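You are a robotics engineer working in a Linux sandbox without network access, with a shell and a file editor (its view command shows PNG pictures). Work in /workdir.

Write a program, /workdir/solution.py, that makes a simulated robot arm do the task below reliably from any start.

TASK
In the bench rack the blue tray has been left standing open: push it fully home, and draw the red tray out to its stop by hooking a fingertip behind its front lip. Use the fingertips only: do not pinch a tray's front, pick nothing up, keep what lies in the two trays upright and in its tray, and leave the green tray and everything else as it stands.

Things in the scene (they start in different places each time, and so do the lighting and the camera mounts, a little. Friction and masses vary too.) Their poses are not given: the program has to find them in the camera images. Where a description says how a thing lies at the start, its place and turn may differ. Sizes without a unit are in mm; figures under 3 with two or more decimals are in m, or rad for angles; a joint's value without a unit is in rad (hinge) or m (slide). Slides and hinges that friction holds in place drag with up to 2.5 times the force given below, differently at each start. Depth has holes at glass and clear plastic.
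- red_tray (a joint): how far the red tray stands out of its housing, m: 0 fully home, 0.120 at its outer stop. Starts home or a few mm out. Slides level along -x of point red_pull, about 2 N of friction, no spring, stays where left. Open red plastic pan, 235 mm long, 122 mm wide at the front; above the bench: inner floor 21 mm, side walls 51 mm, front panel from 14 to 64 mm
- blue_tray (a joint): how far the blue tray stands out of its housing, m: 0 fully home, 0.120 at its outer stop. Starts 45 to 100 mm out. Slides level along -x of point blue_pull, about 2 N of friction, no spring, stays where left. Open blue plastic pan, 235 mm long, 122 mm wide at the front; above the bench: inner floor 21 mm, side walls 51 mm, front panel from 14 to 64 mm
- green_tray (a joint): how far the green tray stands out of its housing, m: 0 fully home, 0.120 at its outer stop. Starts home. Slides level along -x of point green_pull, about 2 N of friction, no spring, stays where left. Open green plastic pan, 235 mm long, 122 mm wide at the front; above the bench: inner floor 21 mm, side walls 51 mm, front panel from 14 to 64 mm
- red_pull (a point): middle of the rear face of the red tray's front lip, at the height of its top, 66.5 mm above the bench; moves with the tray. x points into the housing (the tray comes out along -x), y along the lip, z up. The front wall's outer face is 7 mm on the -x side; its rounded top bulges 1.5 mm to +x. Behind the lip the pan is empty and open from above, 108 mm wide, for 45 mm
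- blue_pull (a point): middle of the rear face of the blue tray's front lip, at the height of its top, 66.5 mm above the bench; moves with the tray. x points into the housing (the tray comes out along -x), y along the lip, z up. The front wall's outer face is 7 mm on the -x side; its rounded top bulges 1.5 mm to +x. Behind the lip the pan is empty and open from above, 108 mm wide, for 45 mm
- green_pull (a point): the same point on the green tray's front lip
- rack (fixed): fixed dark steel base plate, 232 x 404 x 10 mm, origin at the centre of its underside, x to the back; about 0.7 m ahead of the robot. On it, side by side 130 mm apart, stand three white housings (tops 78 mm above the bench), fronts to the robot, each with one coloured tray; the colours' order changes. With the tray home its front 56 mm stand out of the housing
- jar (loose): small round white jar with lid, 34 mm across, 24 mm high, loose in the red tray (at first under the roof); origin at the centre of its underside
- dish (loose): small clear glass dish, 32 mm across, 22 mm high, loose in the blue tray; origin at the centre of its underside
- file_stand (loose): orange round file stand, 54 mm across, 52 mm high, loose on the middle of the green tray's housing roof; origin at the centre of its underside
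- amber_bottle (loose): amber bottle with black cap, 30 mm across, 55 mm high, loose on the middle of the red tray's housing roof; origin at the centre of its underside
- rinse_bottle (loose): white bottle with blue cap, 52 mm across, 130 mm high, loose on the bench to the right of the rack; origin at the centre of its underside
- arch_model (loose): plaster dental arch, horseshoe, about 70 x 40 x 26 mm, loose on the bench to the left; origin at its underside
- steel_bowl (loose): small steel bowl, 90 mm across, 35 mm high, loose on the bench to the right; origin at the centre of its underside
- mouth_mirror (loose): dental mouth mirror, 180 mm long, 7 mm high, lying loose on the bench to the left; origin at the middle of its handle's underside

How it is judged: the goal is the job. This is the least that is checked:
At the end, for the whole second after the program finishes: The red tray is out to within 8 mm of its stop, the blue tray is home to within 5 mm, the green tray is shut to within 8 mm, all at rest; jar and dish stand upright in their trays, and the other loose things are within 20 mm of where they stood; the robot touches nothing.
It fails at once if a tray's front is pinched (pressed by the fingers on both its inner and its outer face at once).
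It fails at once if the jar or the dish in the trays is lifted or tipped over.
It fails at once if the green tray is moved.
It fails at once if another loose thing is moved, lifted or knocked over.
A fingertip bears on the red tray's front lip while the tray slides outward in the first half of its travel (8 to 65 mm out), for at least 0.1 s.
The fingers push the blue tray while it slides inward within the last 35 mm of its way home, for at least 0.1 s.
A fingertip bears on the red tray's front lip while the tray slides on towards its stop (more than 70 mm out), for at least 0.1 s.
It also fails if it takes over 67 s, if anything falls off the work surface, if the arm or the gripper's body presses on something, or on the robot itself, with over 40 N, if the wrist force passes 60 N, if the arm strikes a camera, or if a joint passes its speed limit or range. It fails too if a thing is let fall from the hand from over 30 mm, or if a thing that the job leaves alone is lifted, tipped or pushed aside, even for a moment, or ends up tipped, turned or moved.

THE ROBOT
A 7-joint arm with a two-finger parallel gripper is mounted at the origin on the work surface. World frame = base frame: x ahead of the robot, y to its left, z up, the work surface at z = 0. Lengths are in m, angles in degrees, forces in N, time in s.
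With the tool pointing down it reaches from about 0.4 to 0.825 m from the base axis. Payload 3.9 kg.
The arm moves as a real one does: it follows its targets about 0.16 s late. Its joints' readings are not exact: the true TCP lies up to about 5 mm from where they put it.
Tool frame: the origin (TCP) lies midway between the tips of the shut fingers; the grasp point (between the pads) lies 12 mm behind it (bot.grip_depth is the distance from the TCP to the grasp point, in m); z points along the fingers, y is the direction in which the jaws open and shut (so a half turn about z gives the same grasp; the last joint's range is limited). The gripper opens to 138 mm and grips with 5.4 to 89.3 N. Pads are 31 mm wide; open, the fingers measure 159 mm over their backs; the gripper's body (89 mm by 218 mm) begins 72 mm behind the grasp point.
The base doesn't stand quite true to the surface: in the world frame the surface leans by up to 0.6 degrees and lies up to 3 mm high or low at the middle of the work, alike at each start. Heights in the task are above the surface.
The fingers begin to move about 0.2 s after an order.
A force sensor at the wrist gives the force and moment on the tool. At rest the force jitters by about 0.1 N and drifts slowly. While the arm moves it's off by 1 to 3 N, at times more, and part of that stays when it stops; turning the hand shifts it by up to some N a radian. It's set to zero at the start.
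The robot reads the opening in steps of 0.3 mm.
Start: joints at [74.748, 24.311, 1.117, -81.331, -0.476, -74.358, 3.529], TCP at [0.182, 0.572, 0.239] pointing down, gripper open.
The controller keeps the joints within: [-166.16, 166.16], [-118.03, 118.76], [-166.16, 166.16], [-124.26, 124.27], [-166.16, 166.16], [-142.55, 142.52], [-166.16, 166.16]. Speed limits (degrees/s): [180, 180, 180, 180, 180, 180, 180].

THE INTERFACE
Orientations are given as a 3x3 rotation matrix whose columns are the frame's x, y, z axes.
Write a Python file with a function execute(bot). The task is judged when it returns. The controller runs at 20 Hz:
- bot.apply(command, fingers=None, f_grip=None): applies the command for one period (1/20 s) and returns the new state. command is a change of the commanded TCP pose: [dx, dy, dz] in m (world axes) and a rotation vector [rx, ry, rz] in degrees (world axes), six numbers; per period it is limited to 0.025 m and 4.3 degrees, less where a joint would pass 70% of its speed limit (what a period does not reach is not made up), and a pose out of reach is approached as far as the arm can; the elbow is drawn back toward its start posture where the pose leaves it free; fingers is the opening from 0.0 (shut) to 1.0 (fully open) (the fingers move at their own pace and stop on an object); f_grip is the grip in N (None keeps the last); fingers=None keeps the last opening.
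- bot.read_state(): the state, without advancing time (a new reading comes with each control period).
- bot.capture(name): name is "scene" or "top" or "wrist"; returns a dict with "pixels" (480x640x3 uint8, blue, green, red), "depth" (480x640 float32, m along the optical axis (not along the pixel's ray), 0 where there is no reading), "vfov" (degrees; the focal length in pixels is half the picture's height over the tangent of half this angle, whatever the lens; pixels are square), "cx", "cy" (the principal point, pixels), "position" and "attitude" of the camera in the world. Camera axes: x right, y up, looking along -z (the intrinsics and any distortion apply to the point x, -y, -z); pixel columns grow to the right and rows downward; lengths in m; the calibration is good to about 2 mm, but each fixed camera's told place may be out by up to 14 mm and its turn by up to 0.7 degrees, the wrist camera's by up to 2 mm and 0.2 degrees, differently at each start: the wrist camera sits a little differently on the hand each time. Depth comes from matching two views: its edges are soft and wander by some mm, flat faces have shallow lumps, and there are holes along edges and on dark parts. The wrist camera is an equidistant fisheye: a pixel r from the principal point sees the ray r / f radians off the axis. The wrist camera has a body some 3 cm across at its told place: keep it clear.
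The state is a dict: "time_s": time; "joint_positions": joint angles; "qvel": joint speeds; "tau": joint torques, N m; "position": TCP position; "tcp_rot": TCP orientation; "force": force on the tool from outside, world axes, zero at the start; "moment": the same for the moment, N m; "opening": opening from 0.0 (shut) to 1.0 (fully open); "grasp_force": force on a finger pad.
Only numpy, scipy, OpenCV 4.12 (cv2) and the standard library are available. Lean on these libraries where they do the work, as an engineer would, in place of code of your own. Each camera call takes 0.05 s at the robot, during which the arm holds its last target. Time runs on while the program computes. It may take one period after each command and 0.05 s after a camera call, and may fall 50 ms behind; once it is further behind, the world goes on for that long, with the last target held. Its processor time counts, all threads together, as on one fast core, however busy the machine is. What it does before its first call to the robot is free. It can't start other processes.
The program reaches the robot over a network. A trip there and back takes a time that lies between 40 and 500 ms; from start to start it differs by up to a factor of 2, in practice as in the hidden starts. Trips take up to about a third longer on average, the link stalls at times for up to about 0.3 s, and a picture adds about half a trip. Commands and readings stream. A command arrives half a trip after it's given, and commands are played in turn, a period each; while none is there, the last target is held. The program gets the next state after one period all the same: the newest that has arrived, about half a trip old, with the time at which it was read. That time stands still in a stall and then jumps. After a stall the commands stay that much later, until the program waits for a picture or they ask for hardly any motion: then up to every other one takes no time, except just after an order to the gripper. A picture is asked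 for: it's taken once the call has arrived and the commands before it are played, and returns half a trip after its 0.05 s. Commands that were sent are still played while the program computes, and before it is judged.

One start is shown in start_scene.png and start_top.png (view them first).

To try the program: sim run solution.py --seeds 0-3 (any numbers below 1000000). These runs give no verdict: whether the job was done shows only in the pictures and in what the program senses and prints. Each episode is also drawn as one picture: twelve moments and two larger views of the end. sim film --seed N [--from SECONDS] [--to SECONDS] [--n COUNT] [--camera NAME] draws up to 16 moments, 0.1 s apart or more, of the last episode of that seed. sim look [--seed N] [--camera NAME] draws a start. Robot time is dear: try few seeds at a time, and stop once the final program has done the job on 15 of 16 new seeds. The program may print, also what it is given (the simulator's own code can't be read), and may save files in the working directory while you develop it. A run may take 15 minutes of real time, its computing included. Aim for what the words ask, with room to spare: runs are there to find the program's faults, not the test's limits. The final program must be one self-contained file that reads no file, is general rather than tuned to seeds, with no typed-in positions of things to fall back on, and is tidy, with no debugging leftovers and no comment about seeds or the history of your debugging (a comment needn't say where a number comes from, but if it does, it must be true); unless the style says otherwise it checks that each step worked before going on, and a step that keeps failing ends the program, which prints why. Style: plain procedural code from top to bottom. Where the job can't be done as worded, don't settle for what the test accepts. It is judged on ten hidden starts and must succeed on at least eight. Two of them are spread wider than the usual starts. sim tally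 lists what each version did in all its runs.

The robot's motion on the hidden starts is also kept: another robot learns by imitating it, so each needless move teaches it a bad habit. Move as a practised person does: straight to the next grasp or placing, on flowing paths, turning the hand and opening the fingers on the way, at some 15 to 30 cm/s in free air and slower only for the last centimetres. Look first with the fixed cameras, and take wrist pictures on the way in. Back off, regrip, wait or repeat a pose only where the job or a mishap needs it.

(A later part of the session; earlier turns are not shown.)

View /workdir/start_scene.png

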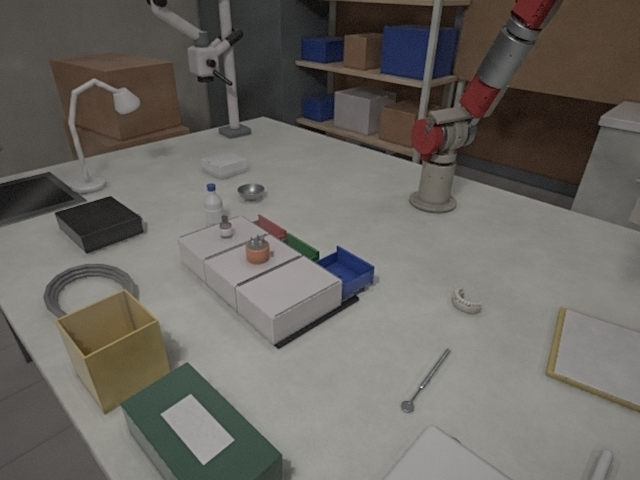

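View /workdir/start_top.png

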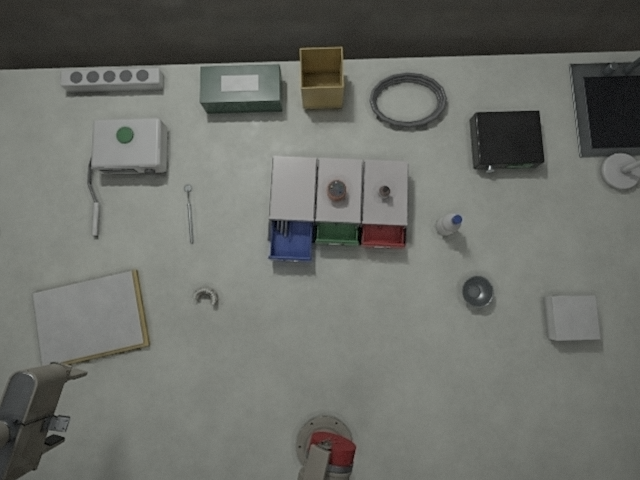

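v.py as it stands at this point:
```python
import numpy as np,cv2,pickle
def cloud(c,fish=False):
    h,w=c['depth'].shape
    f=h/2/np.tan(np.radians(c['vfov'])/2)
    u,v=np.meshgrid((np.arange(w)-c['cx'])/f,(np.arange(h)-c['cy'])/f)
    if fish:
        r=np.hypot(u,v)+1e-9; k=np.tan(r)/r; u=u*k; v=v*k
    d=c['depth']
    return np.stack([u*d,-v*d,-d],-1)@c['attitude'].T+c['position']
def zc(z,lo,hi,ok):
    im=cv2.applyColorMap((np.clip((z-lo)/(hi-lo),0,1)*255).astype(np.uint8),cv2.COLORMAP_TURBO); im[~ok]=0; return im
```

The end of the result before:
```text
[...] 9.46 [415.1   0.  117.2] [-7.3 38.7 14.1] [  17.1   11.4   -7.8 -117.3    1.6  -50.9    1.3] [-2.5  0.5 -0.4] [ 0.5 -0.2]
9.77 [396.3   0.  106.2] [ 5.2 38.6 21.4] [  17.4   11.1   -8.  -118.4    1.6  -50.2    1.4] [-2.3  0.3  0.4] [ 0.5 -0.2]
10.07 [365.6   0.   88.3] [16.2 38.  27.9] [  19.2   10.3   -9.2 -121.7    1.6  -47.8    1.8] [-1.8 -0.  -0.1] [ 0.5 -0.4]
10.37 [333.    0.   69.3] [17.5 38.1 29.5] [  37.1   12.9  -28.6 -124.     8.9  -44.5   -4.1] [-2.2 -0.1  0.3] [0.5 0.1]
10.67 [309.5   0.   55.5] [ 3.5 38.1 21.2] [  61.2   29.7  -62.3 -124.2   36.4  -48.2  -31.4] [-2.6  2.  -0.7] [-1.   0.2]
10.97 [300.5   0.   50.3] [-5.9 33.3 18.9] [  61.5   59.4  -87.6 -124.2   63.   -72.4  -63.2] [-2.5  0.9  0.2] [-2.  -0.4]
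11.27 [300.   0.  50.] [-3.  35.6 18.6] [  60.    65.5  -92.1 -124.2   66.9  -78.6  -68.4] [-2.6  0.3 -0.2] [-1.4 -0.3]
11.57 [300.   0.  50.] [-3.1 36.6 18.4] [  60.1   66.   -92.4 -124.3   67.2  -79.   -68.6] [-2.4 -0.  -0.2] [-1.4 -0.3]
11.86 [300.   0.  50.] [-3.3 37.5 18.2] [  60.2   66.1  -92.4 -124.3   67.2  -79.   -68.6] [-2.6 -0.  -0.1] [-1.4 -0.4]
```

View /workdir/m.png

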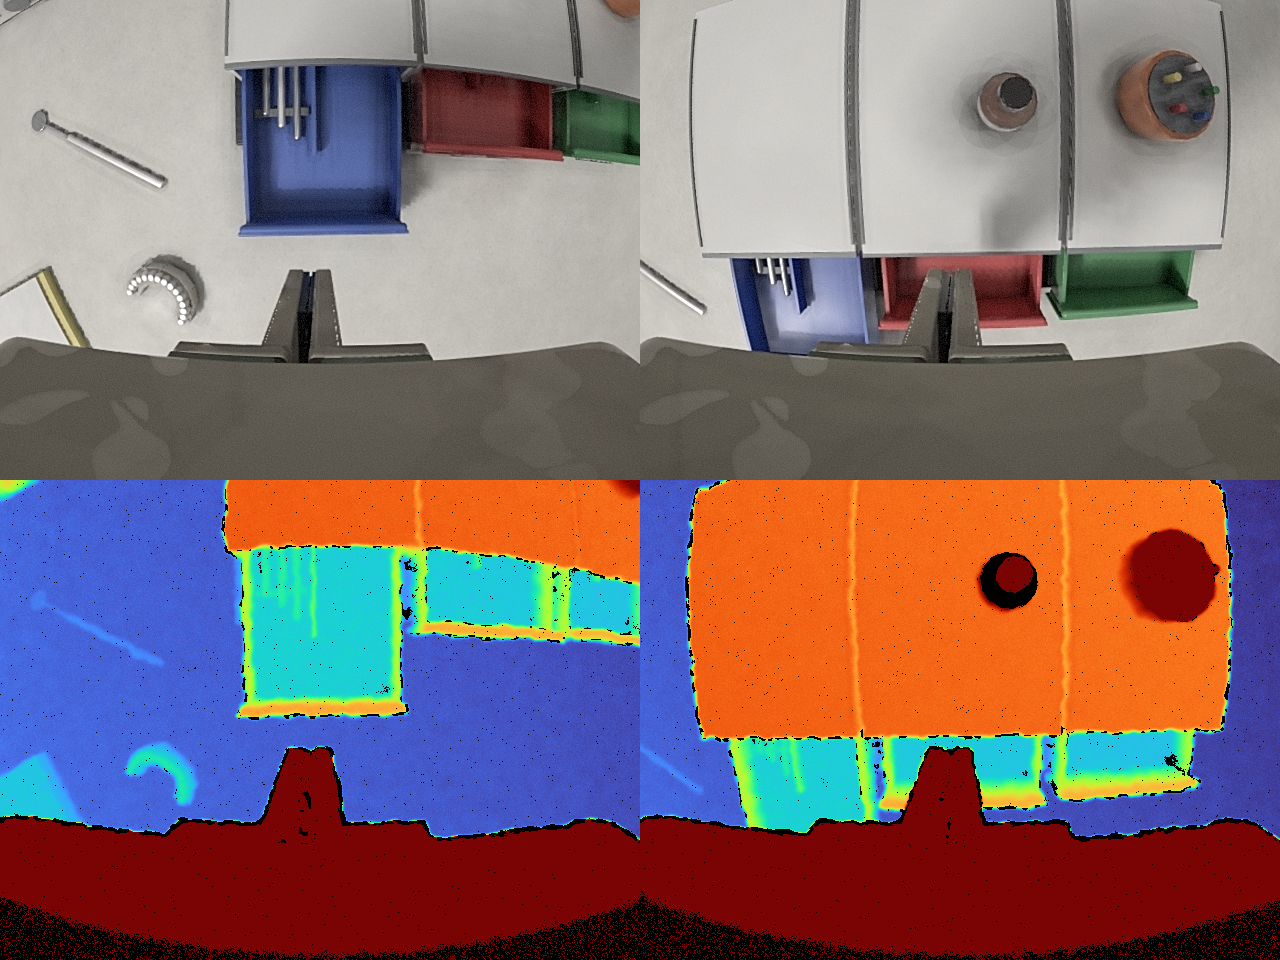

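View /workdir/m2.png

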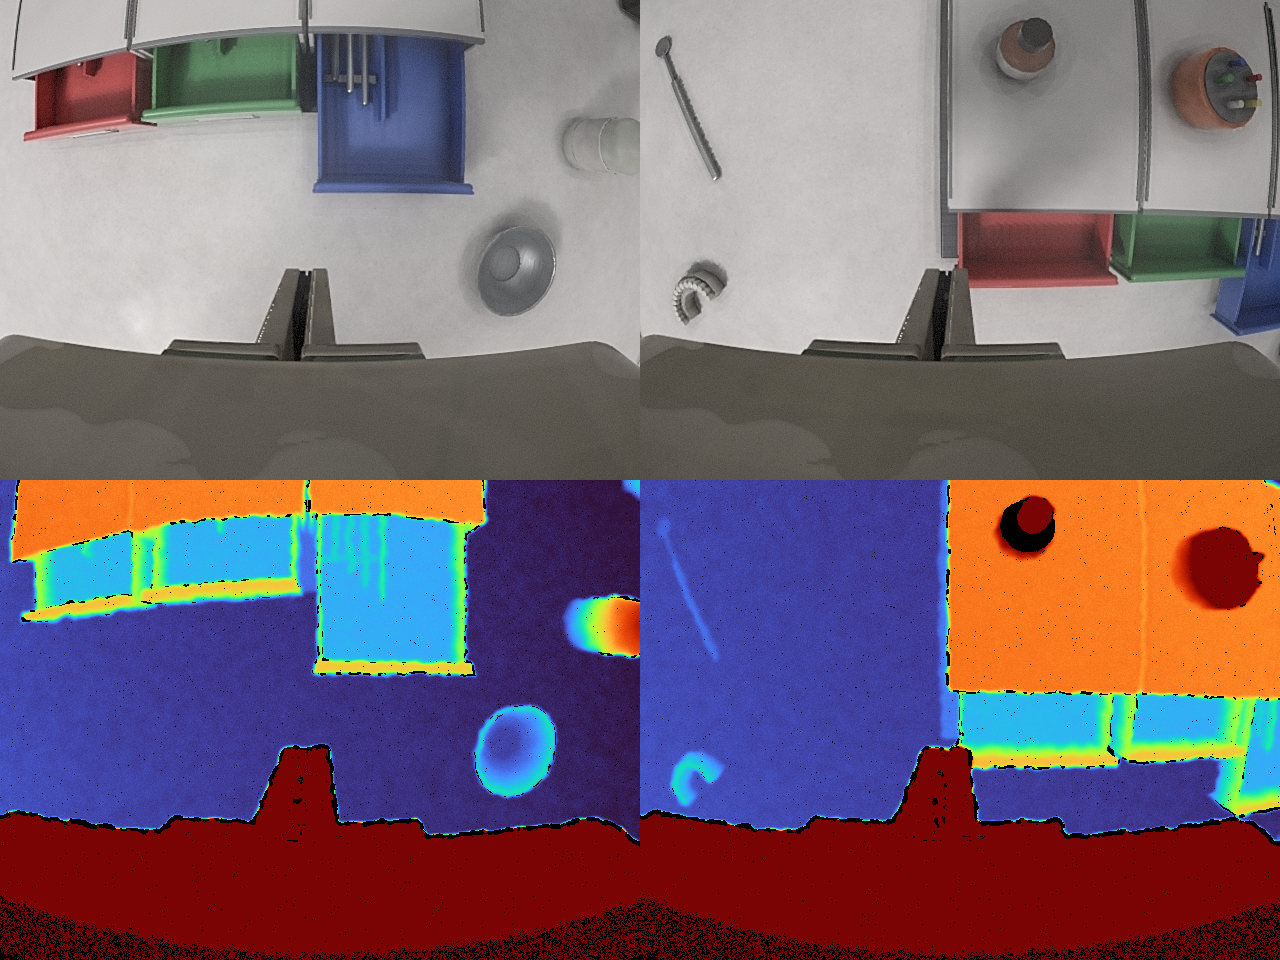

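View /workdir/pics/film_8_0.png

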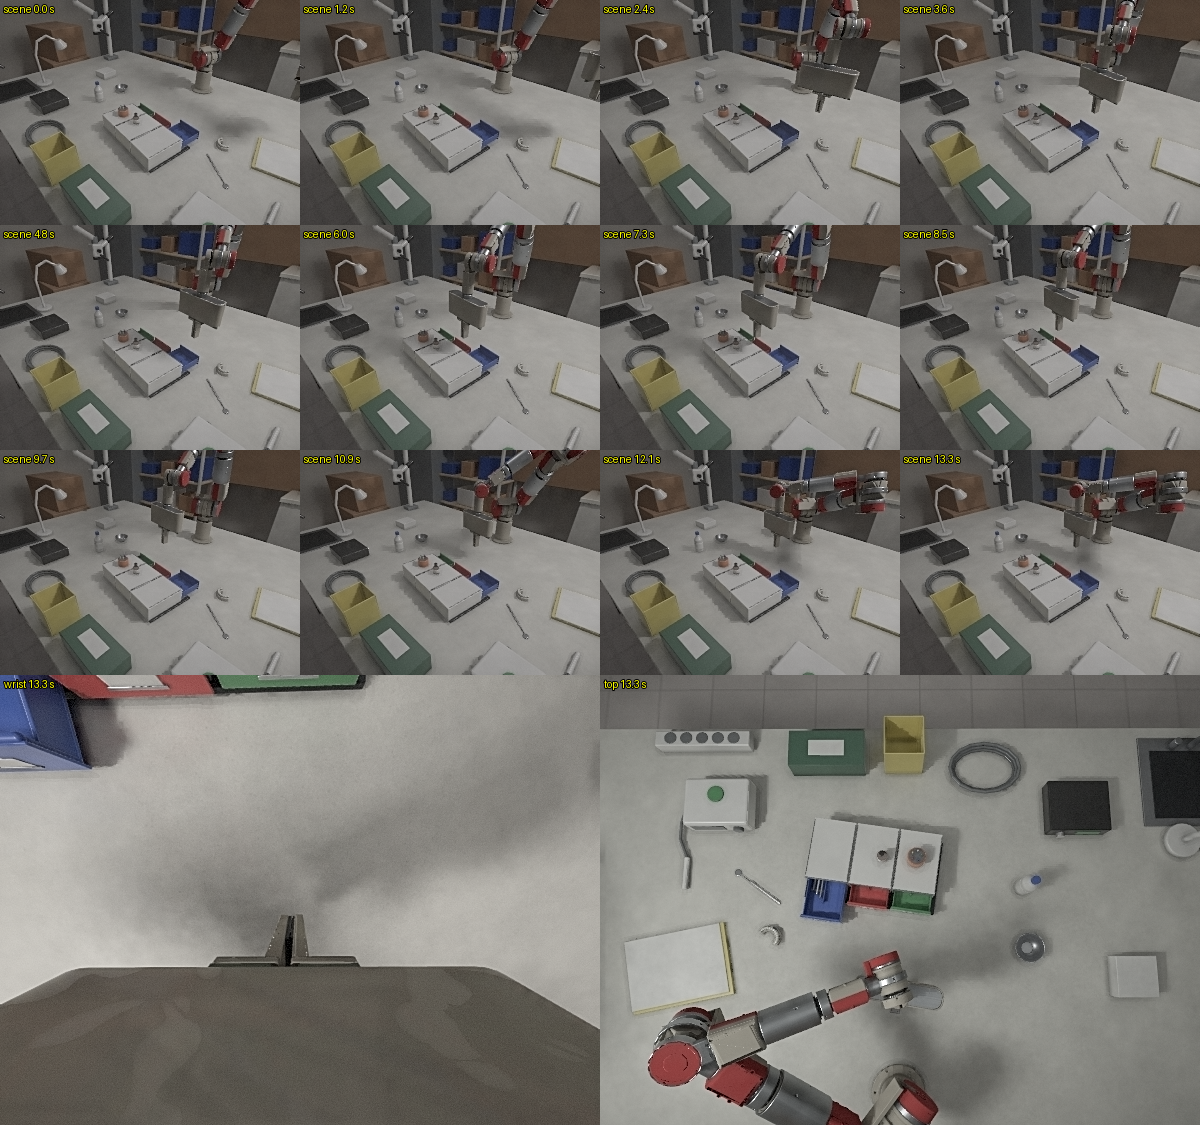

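```bash
cd /workdir; cat > t2.py <<'E'
from v import *
np.set_printoptions(suppress=True,linewidth=200,precision=1)
ims=[]
for i in range(2):
    o=pickle.load(open(f'd/q{i}.pkl','rb')); a=o['a']
    ex=np.array([np.cos(a),np.sin(a),0]); ey=np.array([-np.sin(a),np.cos(a),0])
    for j in range(4):
        c,s,_=o['w'][j]; P=cloud(c,True); ok=c['depth']>.17
        out=[]
        z0=np.median(P[ok&(abs(P[...,2]-.078)<.008),2])-.078
        for h in (0,.078):
            Q=P[ok&(abs(P[...,2]-h-z0)<.005)]; A=np.c_[Q[:,:2]-(o['O']-ex*.12)[:2],np.ones(len(Q))]
            w=np.linalg.lstsq(A,Q[:,2]-h,rcond=None)[0];k=abs(A@w+h-Q[:,2])<.0015; w=np.linalg.lstsq(A[k],Q[k,2]-h,rcond=None)[0]; out.append(w*1000)
        print(i,j,out)
        H=P[...,2]-(P[...,:2]-(o['O']-ex*.12)[:2])@w[:2]-w[2]
        c1=dict(c);c1['depth']=np.ones_like(c['depth']);D=cloud(c1,True)-c['position']
        L=c['position']+D*((w[2]+.0615-c['position'][2])/D[...,2])[...,None]-o['O']
        hsv=cv2.cvtColor(c['pixels'],cv2.COLOR_BGR2HSV).astype(int)
        for nm,h0 in (('r',0),('g',65),('b',113)):
            k=(abs((hsv[...,0]-h0+90)%180-90)<10)&(hsv[...,1]>65)&(hsv[...,2]>35)
            k=cv2.morphologyEx(k.astype(np.uint8),cv2.MORPH_OPEN,np.ones((3,3)))>0
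            k&=(L@ex<-.1)
            t=k&(H>.061)&(H<.07)&ok
            x,y=L[k]@ex,L[k]@ey; b=(y/.003).astype(int); e=np.array([[y[b==u].mean(),x[b==u].min()] for u in np.unique(b)])
            e=e[abs(e[:,1]-np.median(e[:,1]))<.003]
            print('   ',nm,'depth',np.percentile((P[t]-o['O'])@ex,[5,50,95])*1000,'h',np.percentile(H[t],[50,90])*1000,'edge %.1f'%(np.median(e[:,1])*1000),'slope %.2f'%np.degrees(np.polyfit(e[:,0],e[:,1],1)[0]),e[[0,-1],0]*1000,'cam',(c['position']-o['O'])@ex*1000)
        F=((P-s['position'])@s['tcp_rot'])[c['depth']>0]*1000; k=(abs(F[:,1])<15)&(F[:,2]>-45)&(F[:,2]<-10); print('    finger',np.median(F[k],0))
    c=o['w'][0][0]['pixels']; ims.append(cv2.resize(c[50:250,220:640] if i==0 else c[20:220,0:420],None,fx=3.5,fy=3.5,interpolation=cv2.INTER_CUBIC))
cv2.imwrite('m.png',np.vstack(ims))
E
python3 t2.py
```

View /workdir/m.png

```text
0 0 [array([-2.8,  7.4,  0.2]), array([-0.1,  7. , -1. ])]
    r depth [-161.3 -158.4 -155.2] h [65.8 67.2] edge -162.2 slope -0.55 [-66.7  52.4] cam -161.35477820257475
    g depth [-155.8 -153.3 -150.6] h [65.1 66.5] edge -156.2 slope -0.05 [-162.6  -70.5] cam -161.35477820257475
    b depth [-218.5 -214.8 -212. ] h [66.  67.4] edge -219.9 slope -0.29 [ 62.4 180.1] cam -161.35477820257475
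    finger [ 12.8   0.1 -31.4]
0 1 [array([-3.1,  7.6,  0. ]), array([-1.2,  7.2, -1.1])]
    r depth [-161.4 -158.4 -154.8] h [65.6 67. ] edge -162.4 slope -0.47 [-66.8  52.3] cam -161.50222478278198
    g depth [-156.  -153.6 -150.8] h [65.2 66.6] edge -156.2 slope 0.26 [-165.1  -70.8] cam -161.50222478278198
    b depth [-218.6 -214.9 -212.1] h [66.  67.3] edge -219.9 slope -0.36 [ 62.4 180.1] cam -161.50222478278198
    finger [ 12.7   0.2 -30.7]
0 2 [array([-4.6,  9.2, -0.3]), array([-4.6,  9.1, -1.3])]
    r depth [-158.7 -154.1 -107.4] h [65.2 66.8] edge -161.1 slope -0.86 [-66.8  40.5] cam -41.05624735433713
    g depth [-153.  -149.5 -147.1] h [65.1 66.5] edge -154.1 slope -0.51 [-192.9  -79.8] cam -41.05624735433713
numpy/_core/fromnumeric.py:3860: RuntimeWarning: Mean of empty slice.
  return _methods._mean(a, axis=axis, dtype=dtype,
numpy/_core/_methods.py:144: RuntimeWarning: invalid value encountered in scalar divide
  ret = ret.dtype.type(ret / rcount)
Traceback (most recent call last):
  File "/workdir/t2.py", line 26, in <module>
    print('   ',nm,'depth',np.percentile((P[t]-o['O'])@ex,[5,50,95])*1000,'h',np.percentile(H[t],[50,90])*1000,'edge %.1f'%(np.median(e[:,1])*1000),'slope %.2f'%np.degrees(np.polyfit(e[:,0],e[:,1],1)[0]),e[[0,-1],0]*1000,'cam',(c['position']-o['O'])@ex*1000)
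                                                                                                                                                                            ~~~~~~~~~~^^^^^^^^^^^^^^^^^
TypeError: expected non-empty vector for x
```

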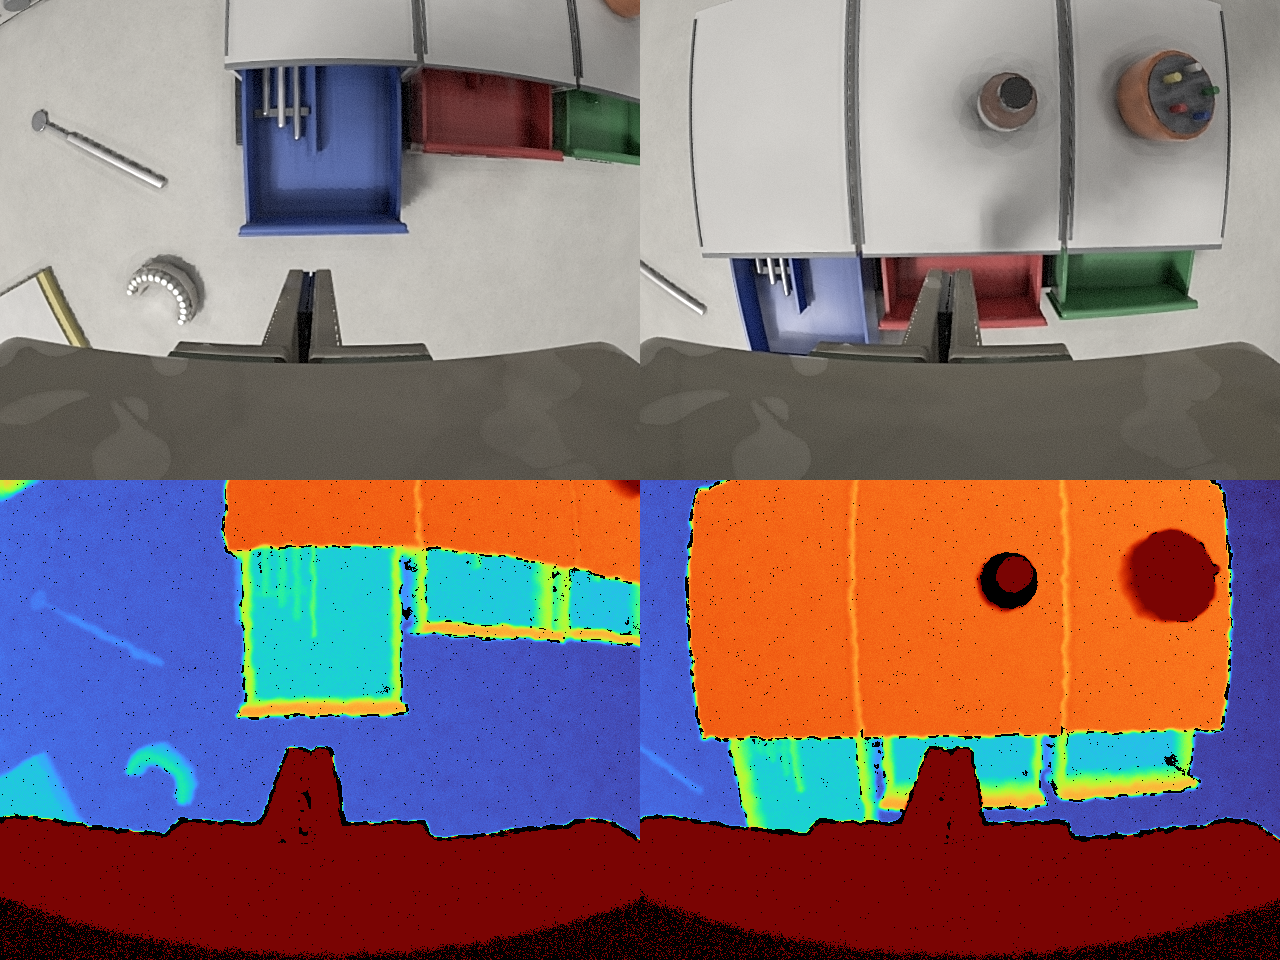

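```bash
cd /workdir; sed -i 's/^            x,y=L\[k\]/            if t.sum()<60: continue\n&/' t2.py; sed -i 's/^            print(.   .,nm/            if len(e)<3: continue\n&/' t2.py; python3 t2.py
```

View /workdir/m.png

```text
0 0 [array([-2.8,  7.4,  0.2]), array([-0.1,  7. , -1. ])]
    r depth [-161.3 -158.4 -155.2] h [65.8 67.2] edge -162.2 slope -0.55 [-66.7  52.4] cam -161.35477820257475
    g depth [-155.8 -153.3 -150.6] h [65.1 66.5] edge -156.2 slope -0.05 [-162.6  -70.5] cam -161.35477820257475
    b depth [-218.5 -214.8 -212. ] h [66.  67.4] edge -219.9 slope -0.29 [ 62.4 180.1] cam -161.35477820257475
    finger [ 12.8   0.1 -31.4]
0 1 [array([-3.1,  7.6,  0. ]), array([-1.2,  7.2, -1.1])]
    r depth [-161.4 -158.4 -154.8] h [65.6 67. ] edge -162.4 slope -0.47 [-66.8  52.3] cam -161.50222478278198
    g depth [-156.  -153.6 -150.8] h [65.2 66.6] edge -156.2 slope 0.26 [-165.1  -70.8] cam -161.50222478278198
    b depth [-218.6 -214.9 -212.1] h [66.  67.3] edge -219.9 slope -0.36 [ 62.4 180.1] cam -161.50222478278198
    finger [ 12.7   0.2 -30.7]
0 2 [array([-4.6,  9.2, -0.3]), array([-4.6,  9.1, -1.3])]
    r depth [-158.7 -154.1 -107.4] h [65.2 66.8] edge -161.1 slope -0.86 [-66.8  40.5] cam -41.05624735433713
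    g depth [-153.  -149.5 -147.1] h [65.1 66.5] edge -154.1 slope -0.51 [-192.9  -79.8] cam -41.05624735433713
    finger [ 12.7   1.2 -30.8]
0 3 [array([-4.6,  9.4, -0.4]), array([-4.9,  9.2, -1.3])]
    r depth [-158.5 -154.2 -115.4] h [65.2 66.8] edge -161.0 slope -1.45 [-66.8  51.9] cam -39.04259809586187
    g depth [-153.  -149.5 -147.4] h [65.  66.5] edge -154.1 slope -0.63 [-192.5  -79.7] cam -39.04259809586187
    finger [ 12.7   0.6 -30.3]
1 0 [array([-5.9,  9.2, -4.6]), array([-14.3,   8.1,  -4.3])]
    r depth [-143.3 -140.5 -137.4] h [64.4 66. ] edge -143.6 slope 0.77 [ 40.5 171.5] cam -172.43427755402533
    g depth [-142.1 -137.1 -135.8] h [63.9 65.5] edge -136.6 slope 0.46 [-70.5  27.5] cam -172.43427755402533
    b depth [-201.7 -199.  -196.3] h [64.6 65.8] edge -202.4 slope 0.55 [-208.   -92.5] cam -172.43427755402533
    finger [ 12.4  -1.4 -30.1]
1 1 [array([-6. ,  9.7, -4.7]), array([-11.8,   8.7,  -4.5])]
    r depth [-143.4 -140.4 -137.1] h [64.7 66.2] edge -143.5 slope 0.86 [ 40.5 169.7] cam -172.06173635617793
    g depth [-142.3 -140.8 -136.1] h [64.6 65.8] edge -136.0 slope 1.34 [-55.3  27.4] cam -172.06173635617793
    b depth [-202.1 -198.9 -196.3] h [64.9 66.2] edge -202.8 slope 0.22 [-208.3  -92. ] cam -172.06173635617793
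    finger [ 12.7  -1.8 -30.1]
1 2 [array([-5.7,  7.2, -4.7]), array([-5.3,  7.8, -4.8])]
    r depth [-143.8 -139.6 -136.9] h [65.4 66.7] edge -146.0 slope 0.15 [ 50.1 157.5] cam -52.90744420119404
    g depth [-142.5 -138.6 -136.9] h [65.2 66.6] edge -142.4 slope 2.71 [-78.2   7.2] cam -52.90744420119404
    b depth [-202.1 -197.8 -196.2] h [64.3 65.7] edge -204.9 slope 0.90 [-157.   -88.5] cam -52.90744420119404
    finger [ 12.1  -0.6 -30.1]
1 3 [array([-5.8,  7.1, -4.7]), array([-5.5,  7.7, -4.8])]
    r depth [-143.7 -139.4 -137.1] h [65.3 66.8] edge -146.0 slope 0.32 [ 50.3 160.4] cam -51.18497566366081
    g depth [-142.4 -138.6 -136.9] h [65.1 66.5] edge -143.5 slope 1.23 [-78.2  -0.5] cam -51.18497566366081
    b depth [-202.  -197.6 -196.4] h [64.2 65.6] edge -204.9 slope 0.10 [-154.1  -88.5] cam -51.18497566366081
    finger [ 12.4  -1.7 -29.3]
```

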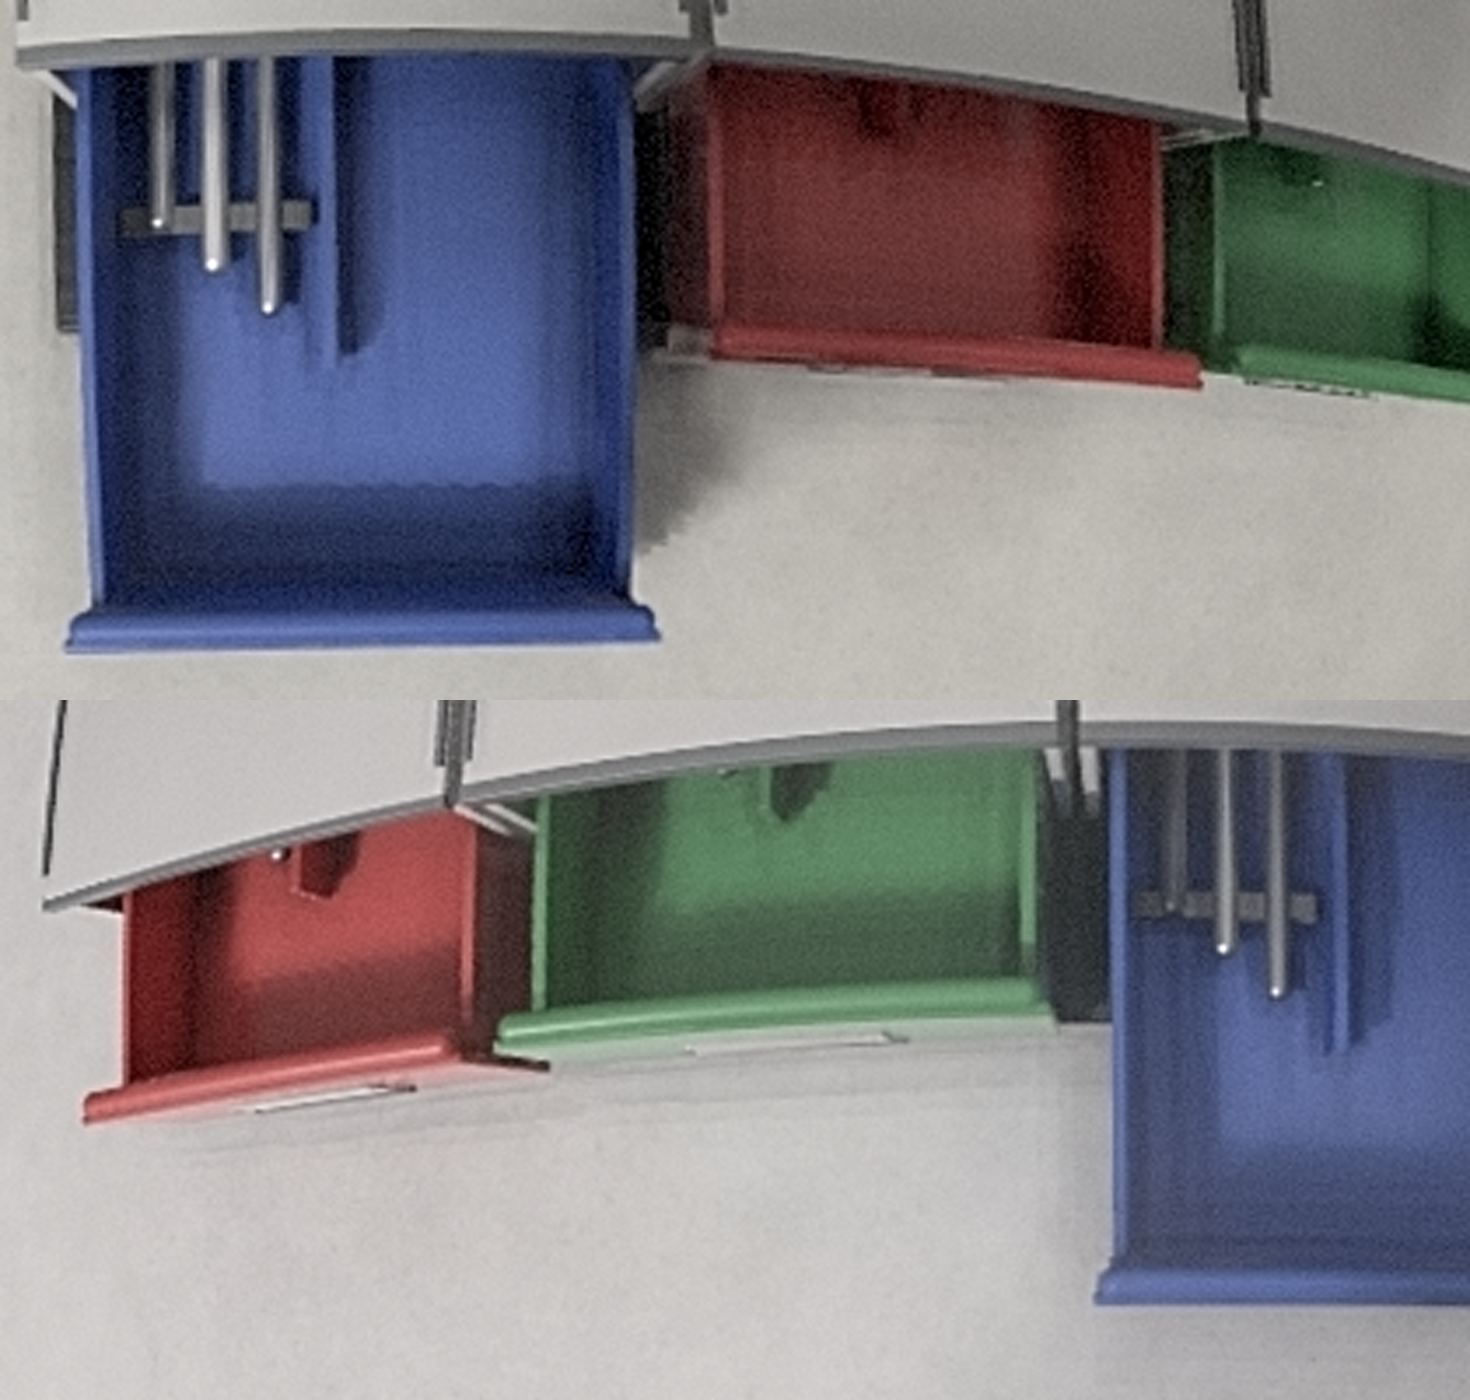

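```bash
cd /workdir; cat > solution.py <<'E'
"""Push the blue tray home and draw the red tray out to its stop with the shut fingertips.

The rack frame (a 4x4 pose) has its origin on the bench below the middle of the line on which
the trays' outer faces lie when they are home: x into the housings, y to the left, z up.
"""
import cv2
import numpy as np
from scipy.ndimage import gaussian_filter1d
from scipy.spatial.transform import Rotation

# Rack and trays, m
PITCH = 0.130
TRAVEL = 0.120
ROOF_HEIGHT = 0.078
ROOF_SIZE = (0.184, 0.384)
PANEL_HEIGHT = 0.064
HOUSING_FRONT = 0.056
LIP_THICKNESS = 0.0085
HUES = {"red": 0, "green": 65, "blue": 113}

# Hand, m
FINGER_HALF_WIDTH = 0.0155
CAMERA_AHEAD = 0.073
WORK_HEIGHT = 0.051
HOVER_HEIGHT = 0.110
VIEW_HEIGHT = 0.150
HOOK_GAP = 0.007
INNER_REACH = 0.385
HAND_LENGTH = 0.35

# Motion, in m, s and N
PERIOD = 0.05
FREE_SPEED = 0.28
SLIDE_SPEED = 0.10
TOUCH_SPEED = 0.04
CREEP_SPEED = 0.005
ACCELERATION = 0.7
STOP_FORCE = 5.0
JAM_FORCE = 25.0
OVERTRAVEL = 0.006

HOME_TOLERANCE = 0.003
OUT_TOLERANCE = 0.005
ATTEMPTS = 3


class StepFailed(Exception):
    """A step cannot be completed; the message says why."""


# ---------------------------------------------------------------- geometry

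def make_rack(xy, yaw, bench):
    """The rack frame standing on the bench plane z = bench . (x, y, 1)."""
    up = np.array([-bench[0], -bench[1], 1.0])
    up /= np.linalg.norm(up)
    left = np.cross(up, [np.cos(yaw), np.sin(yaw), 0.0])
    left /= np.linalg.norm(left)
    rack = np.eye(4)
    rack[:3] = np.column_stack([np.cross(left, up), left, up, [*xy, bench @ [*xy, 1.0]]])
    return rack


def yaw_of(rack):
    return np.arctan2(rack[1, 0], rack[0, 0])


def to_world(rack, points):
    return np.asarray(points) @ rack[:3, :3].T + rack[:3, 3]


def to_rack(rack, points):
    return (np.asarray(points) - rack[:3, 3]) @ rack[:3, :3]


# ---------------------------------------------------------------- vision

def focal_length(shot):
    return shot["depth"].shape[0] / 2 / np.tan(np.radians(shot["vfov"]) / 2)


def point_cloud(shot, fisheye, stride):
    """World points of every stride-th pixel, NaN where there is no depth."""
    depth = shot["depth"][::stride, ::stride]
    rows, columns = np.indices(depth.shape) * stride
    u = (columns - shot["cx"]) / focal_length(shot)
    v = (rows - shot["cy"]) / focal_length(shot)
    if fisheye:
        angle = np.maximum(np.hypot(u, v), 1e-9)
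        u, v = u * np.tan(angle) / angle, v * np.tan(angle) / angle
    depth = np.where(depth > 0, depth, np.nan)
    return np.stack([u * depth, -v * depth, -depth], -1) @ shot["attitude"].T + shot["position"]


def wrist_colours(shot, points):
    """The wrist picture's colours at a grid of world points, NaN outside the picture."""
    x, y, z = np.moveaxis((points - shot["position"]) @ shot["attitude"], -1, 0)
    radius = np.maximum(np.hypot(x, y), 1e-9)
    scale = focal_length(shot) * np.arctan2(radius, -z) / radius
    return cv2.remap(np.float32(shot["pixels"]), np.float32(shot["cx"] + x * scale),
                     np.float32(shot["cy"] - y * scale), cv2.INTER_LINEAR,
                     borderValue=(np.nan,) * 3)


def trimmed_fit(design, values, inliers, limits):
    """Linear least squares, repeated on the samples that lie within each of the limits."""
    for limit in limits:
        fit = np.linalg.lstsq(design[inliers], values[inliers], rcond=None)[0]
        inliers = np.abs(design @ fit - values) < limit
    return np.linalg.lstsq(design[inliers], values[inliers], rcond=None)[0]


def find_rack(shot):
    """From the top picture: the rough rack frame and each tray's y in it, or None."""
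    points = point_cloud(shot, fisheye=False, stride=2)
    reachable = (points[..., 0] > 0.2) & (np.hypot(points[..., 0], points[..., 1]) < 1.05)
    sample = points[reachable][::5]
    bench = trimmed_fit(np.c_[sample[:, :2], np.ones(len(sample))], sample[:, 2],
                        np.abs(sample[:, 2] - np.median(sample[:, 2])) < 0.02, (0.008, 0.004))
    height = points[..., 2] - points[..., :2] @ bench[:2] - bench[2]

    hsv = cv2.cvtColor(shot["pixels"], cv2.COLOR_BGR2HSV)[::2, ::2].astype(int)
    coloured = reachable & (hsv[..., 1] > 60) & (height > 0.012) & (height < 0.072)
    trays = {name: points[coloured & (np.abs((hsv[..., 0] - hue + 90) % 180 - 90) < 12)]
             for name, hue in HUES.items()}

    roof = reachable & (np.abs(height - ROOF_HEIGHT) < 0.012)
    mask = cv2.morphologyEx(np.uint8(roof), cv2.MORPH_OPEN, np.ones((3, 3)))
    mask = cv2.morphologyEx(mask, cv2.MORPH_CLOSE, np.ones((5, 5)))
    count, labels, stats, _ = cv2.connectedComponentsWithStats(mask)
    for label in range(1, count):
        if stats[label, cv2.CC_STAT_AREA] < 300:
            continue
        outline = np.float32(points[roof & (labels == label)][:, :2])
        centre, size, angle = cv2.minAreaRect(outline)
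        if not np.allclose(sorted(size), ROOF_SIZE, atol=0.03):
            continue
        yaw = np.radians((angle + 45) % 90 - 45)
        inward = np.array([np.cos(yaw), np.sin(yaw)])
        rack = make_rack(centre - inward * (ROOF_SIZE[0] / 2 + HOUSING_FRONT), yaw, bench)
        slots = {}
        for name, tray in trays.items():
            x, y, _ = to_rack(rack, tray).T
            in_front = (x > -TRAVEL) & (x < HOUSING_FRONT) & (np.abs(y) < 1.5 * PITCH)
            if in_front.sum() > 20:
                slots[name] = PITCH * round(np.median(y[in_front]) / PITCH)
        if len(set(slots.values())) == 3:
            return rack, slots
    return None


def level_rack(shot, rack):
    """Stand the rack frame on the bench as the wrist camera sees it.

    The known step from the bench to the roofs corrects the scale of the depth.
    """
    points = point_cloud(shot, fisheye=True, stride=5).reshape(-1, 3)
    x, y, z = to_rack(rack, points).T
    roof = (x > HOUSING_FRONT + 0.01) & (np.abs(y) < 0.19) & (np.abs(z - ROOF_HEIGHT) < 0.03)
    if roof.sum() < 50:
        return None
    floor = np.abs(z - np.median(z[roof]) + ROOF_HEIGHT) < 0.006
    roof &= np.abs(z - np.median(z[roof])) < 0.006
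    if floor.sum() < 50:
        return None
    points, roof = points[roof | floor], roof[roof | floor]
    fit = trimmed_fit(np.c_[points[:, :2], np.ones(len(points)), roof], points[:, 2],
                      np.ones(len(points), bool), (0.003, 0.0015))
    bench, step = fit[:3], fit[3]
    camera_height = shot["position"][2] - bench @ [*shot["position"][:2], 1.0]
    bench[2] -= camera_height * np.clip(ROOF_HEIGHT / step - 1, -0.02, 0.02)
    return make_rack(rack[:2, 3], yaw_of(rack), bench)


def tint(shot, rack, name, xs, ys, height):
    """How strongly a level grid in the rack frame shows a tray's colour; one row for each x."""
    grid = np.stack(np.broadcast_arrays(xs[:, None], ys[None, :], height), -1)
    blue, green, red = np.moveaxis(wrist_colours(shot, to_world(rack, grid)), -1, 0)
    excess = {"red": red - (green + blue) / 2, "green": green - (red + blue) / 2,
              "blue": blue - (red + green) / 2}[name]
    return excess / ((red + green + blue) / 3 + 60)


def rising_edge(places, profile):
    """The place where a profile first steps from colourless to coloured, or NaN."""
    smooth = gaussian_filter1d(profile, 1.5)
    first = np.argmax(smooth > 0.11)
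    if first < 8 or not smooth[first - 8] < 0.08:
        return np.nan
    window = slice(first - 5, first + 8)
    slope = np.gradient(smooth)[window]
    weights = np.maximum(slope - slope.max() / 2, 0)
    return np.sum(weights * places[window]) / weights.sum()


def tray_strips(slot):
    """Two strips along a tray, to either side of where the fingers may hide it."""
    return [slot + side * np.linspace(0.028, 0.042, 15) for side in (-1, 1)]


def measure_rack(shot, rack, slots, near):
    """From a wrist picture taken over the tray `near`: the refined rack frame and how far
    each tray stands out (NaN if hidden), or None."""
    rack = level_rack(shot, rack)
    if rack is None:
        return None
    xs = np.arange(-TRAVEL - 0.04, HOUSING_FRONT + 0.04, 0.0005)

    def front(name):
        edges = [rising_edge(xs, tint(shot, rack, name, xs, ys, PANEL_HEIGHT).mean(1))
                 for ys in tray_strips(slots[name])]
        return np.nanmean(edges) if np.isfinite(edges).any() else np.nan

    # Sideways place: the two ends of the near tray's lip.
    lip = front(near) + np.linspace(0.002, 0.006, 5)
    if np.isnan(lip[0]):
        return None
    ys = slots[near] + np.arange(-0.11, 0.11, 0.0005)
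    across = tint(shot, rack, near, lip, ys, PANEL_HEIGHT).mean(0)
    shift = (rising_edge(ys, across) + rising_edge(ys[::-1], across[::-1])) / 2 - slots[near]
    if not abs(shift) < 0.04:
        return None
    rack[:3, 3] = to_world(rack, [0, shift, 0])

    # Turn: the line along which the trays pass under the roofs.
    eaves = np.array([
        [ys.mean(), rising_edge(xs[::-1], tint(shot, rack, name, xs[::-1], ys, ROOF_HEIGHT).mean(1))]
        for name in slots for ys in tray_strips(slots[name])])
    eaves = eaves[np.abs(eaves[:, 1] - HOUSING_FRONT) < 0.035]
    if len(eaves) < 3:
        return None
    line = np.polyfit(*eaves.T, 1)
    rack[:3, :3] = rack[:3, :3] @ Rotation.from_euler("z", -np.arctan(line[0])).as_matrix()

    # Place along the slides: the green tray is home.
    home = front("green")
    if not abs(line[1] - home - HOUSING_FRONT) < 0.006:
        return None
    rack[:3, 3] = to_world(rack, [home, 0, 0])
    print("DBG", np.round([shift*1e3, np.degrees(line[0]), home*1e3, (line[1]-home)*1e3], 2), np.round((np.polyval(line, eaves[:,0])-eaves[:,1])*1e3, 1), np.round(rack[:3,3]*1e3,1), {n: round(-front(n)*1e3,1) for n in slots})
    return rack, {name: -front(name) for name in slots}


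def look(bot, camera, interpret, *known):
    """Take a picture and interpret it, again if that fails."""
    for _ in range(ATTEMPTS):
        result = interpret(bot.capture(camera), *known)
        if result is not None:
            return result
    raise StepFailed(f"the {camera} camera cannot make out the rack and its trays")
E
cat > t3.py <<'E'
import pickle,time
from solution import *
for i in range(6):
    c=pickle.load(open(f'd/s{i}.pkl','rb'))['top']; t=time.process_time(); r,s=find_rack(c); print(r[:3,3],np.degrees(yaw_of(r)),s,time.process_time()-t)
for i in range(2):
    o=pickle.load(open(f'd/q{i}.pkl','rb')); r,s=find_rack(o['top'])
    for j in range(4):
        t=time.process_time();m=measure_rack(o['w'][j][0],r,s,'blue' if j<2 else 'red'); print(time.process_time()-t)
        if m: r=m[0]
E
python3 t3.py
```

```text
[0.55052817 0.09564035 0.00308698] -9.402758213395057 {'red': 0.0, 'green': -0.13, 'blue': 0.13} 0.015848593000000077
[ 0.54246359 -0.0543704  -0.01043313] 8.256590058376094 {'red': 0.13, 'green': 0.0, 'blue': -0.13} 0.009922348000000025
[ 0.52564565 -0.08753016  0.01264465] -7.212630830020604 {'red': 0.0, 'green': 0.13, 'blue': -0.13} 0.010109849000000004
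[0.50228137 0.06336576 0.01559328] 1.3019815336781984 {'red': -0.13, 'green': 0.13, 'blue': 0.0} 0.010003446000000027
[ 0.58416927  0.13078543 -0.01153771] -6.916376897013102 {'red': 0.13, 'green': 0.0, 'blue': -0.13} 0.010294407000000061
[ 0.55776163  0.10965455 -0.00303647] -3.275503006562765 {'red': 0.0, 'green': -0.13, 'blue': 0.13} 0.010634699000000025
DBG [ -9.53  -0.61 -11.6   52.83] [ 0.4 -0.  -0.2 -0.4  0.2] [537.5  88.   -3.6] {'red': np.float64(4.1), 'green': np.float64(-0.0), 'blue': np.float64(60.9)}
0.018913953999999844
DBG [ 0.96 -0.13 -0.28 52.88] [ 0.1 -0.3  0.1 -0.3  0.4] [537.4  89.   -3.6] {'red': np.float64(3.9), 'green': np.float64(0.0), 'blue': np.float64(60.4)}
0.015830491999999863
DBG [ 1.34  0.22  0.95 53.06] [-0.4  0.2  0.2 -0.  -0.1  0.1] [538.5  90.2  -3.9] {'red': np.float64(4.3), 'green': np.float64(-0.0), 'blue': np.float64(25.2)}
0.0158074720000001
DBG [6.000e-02 0.000e+00 2.000e-02 5.307e+01] [-0.4  0.1  0.2  0.  -0.1  0.1] [538.5  90.2  -3.8] {'red': np.float64(4.1), 'green': np.float64(0.0), 'blue': np.float64(23.2)}
0.015604771999999878
DBG [-17.37   0.99   4.18  52.12] [-0.1 -0.1  0.1  0.3 -0.1] [549.1 -71.   -4.8] {'red': np.float64(1.6), 'green': np.float64(0.0), 'blue': np.float64(59.3)}
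0.015802831999999878
DBG [-1.180e+00 -2.000e-02  1.000e-02  5.206e+01] [-0.1 -0.3  0.   0.6 -0.2] [549.3 -72.2  -4.9] {'red': np.float64(1.5), 'green': np.float64(0.0), 'blue': np.float64(59.6)}
0.01575684200000005
DBG [-5.2   0.42 -1.2  52.9 ] [ 0.1 -0.  -0. ] [548.7 -77.5  -4.3] {'red': np.float64(1.9), 'green': np.float64(0.0), 'blue': np.float64(58.3)}
0.015512922000000096
DBG [7.700e-01 6.000e-02 1.000e-02 5.282e+01] [ 0.2 -0.1 -0.1] [548.7 -76.7  -4.6] {'red': np.float64(2.1), 'green': np.float64(0.0), 'blue': np.float64(58.3)}
0.016715323000000115
```

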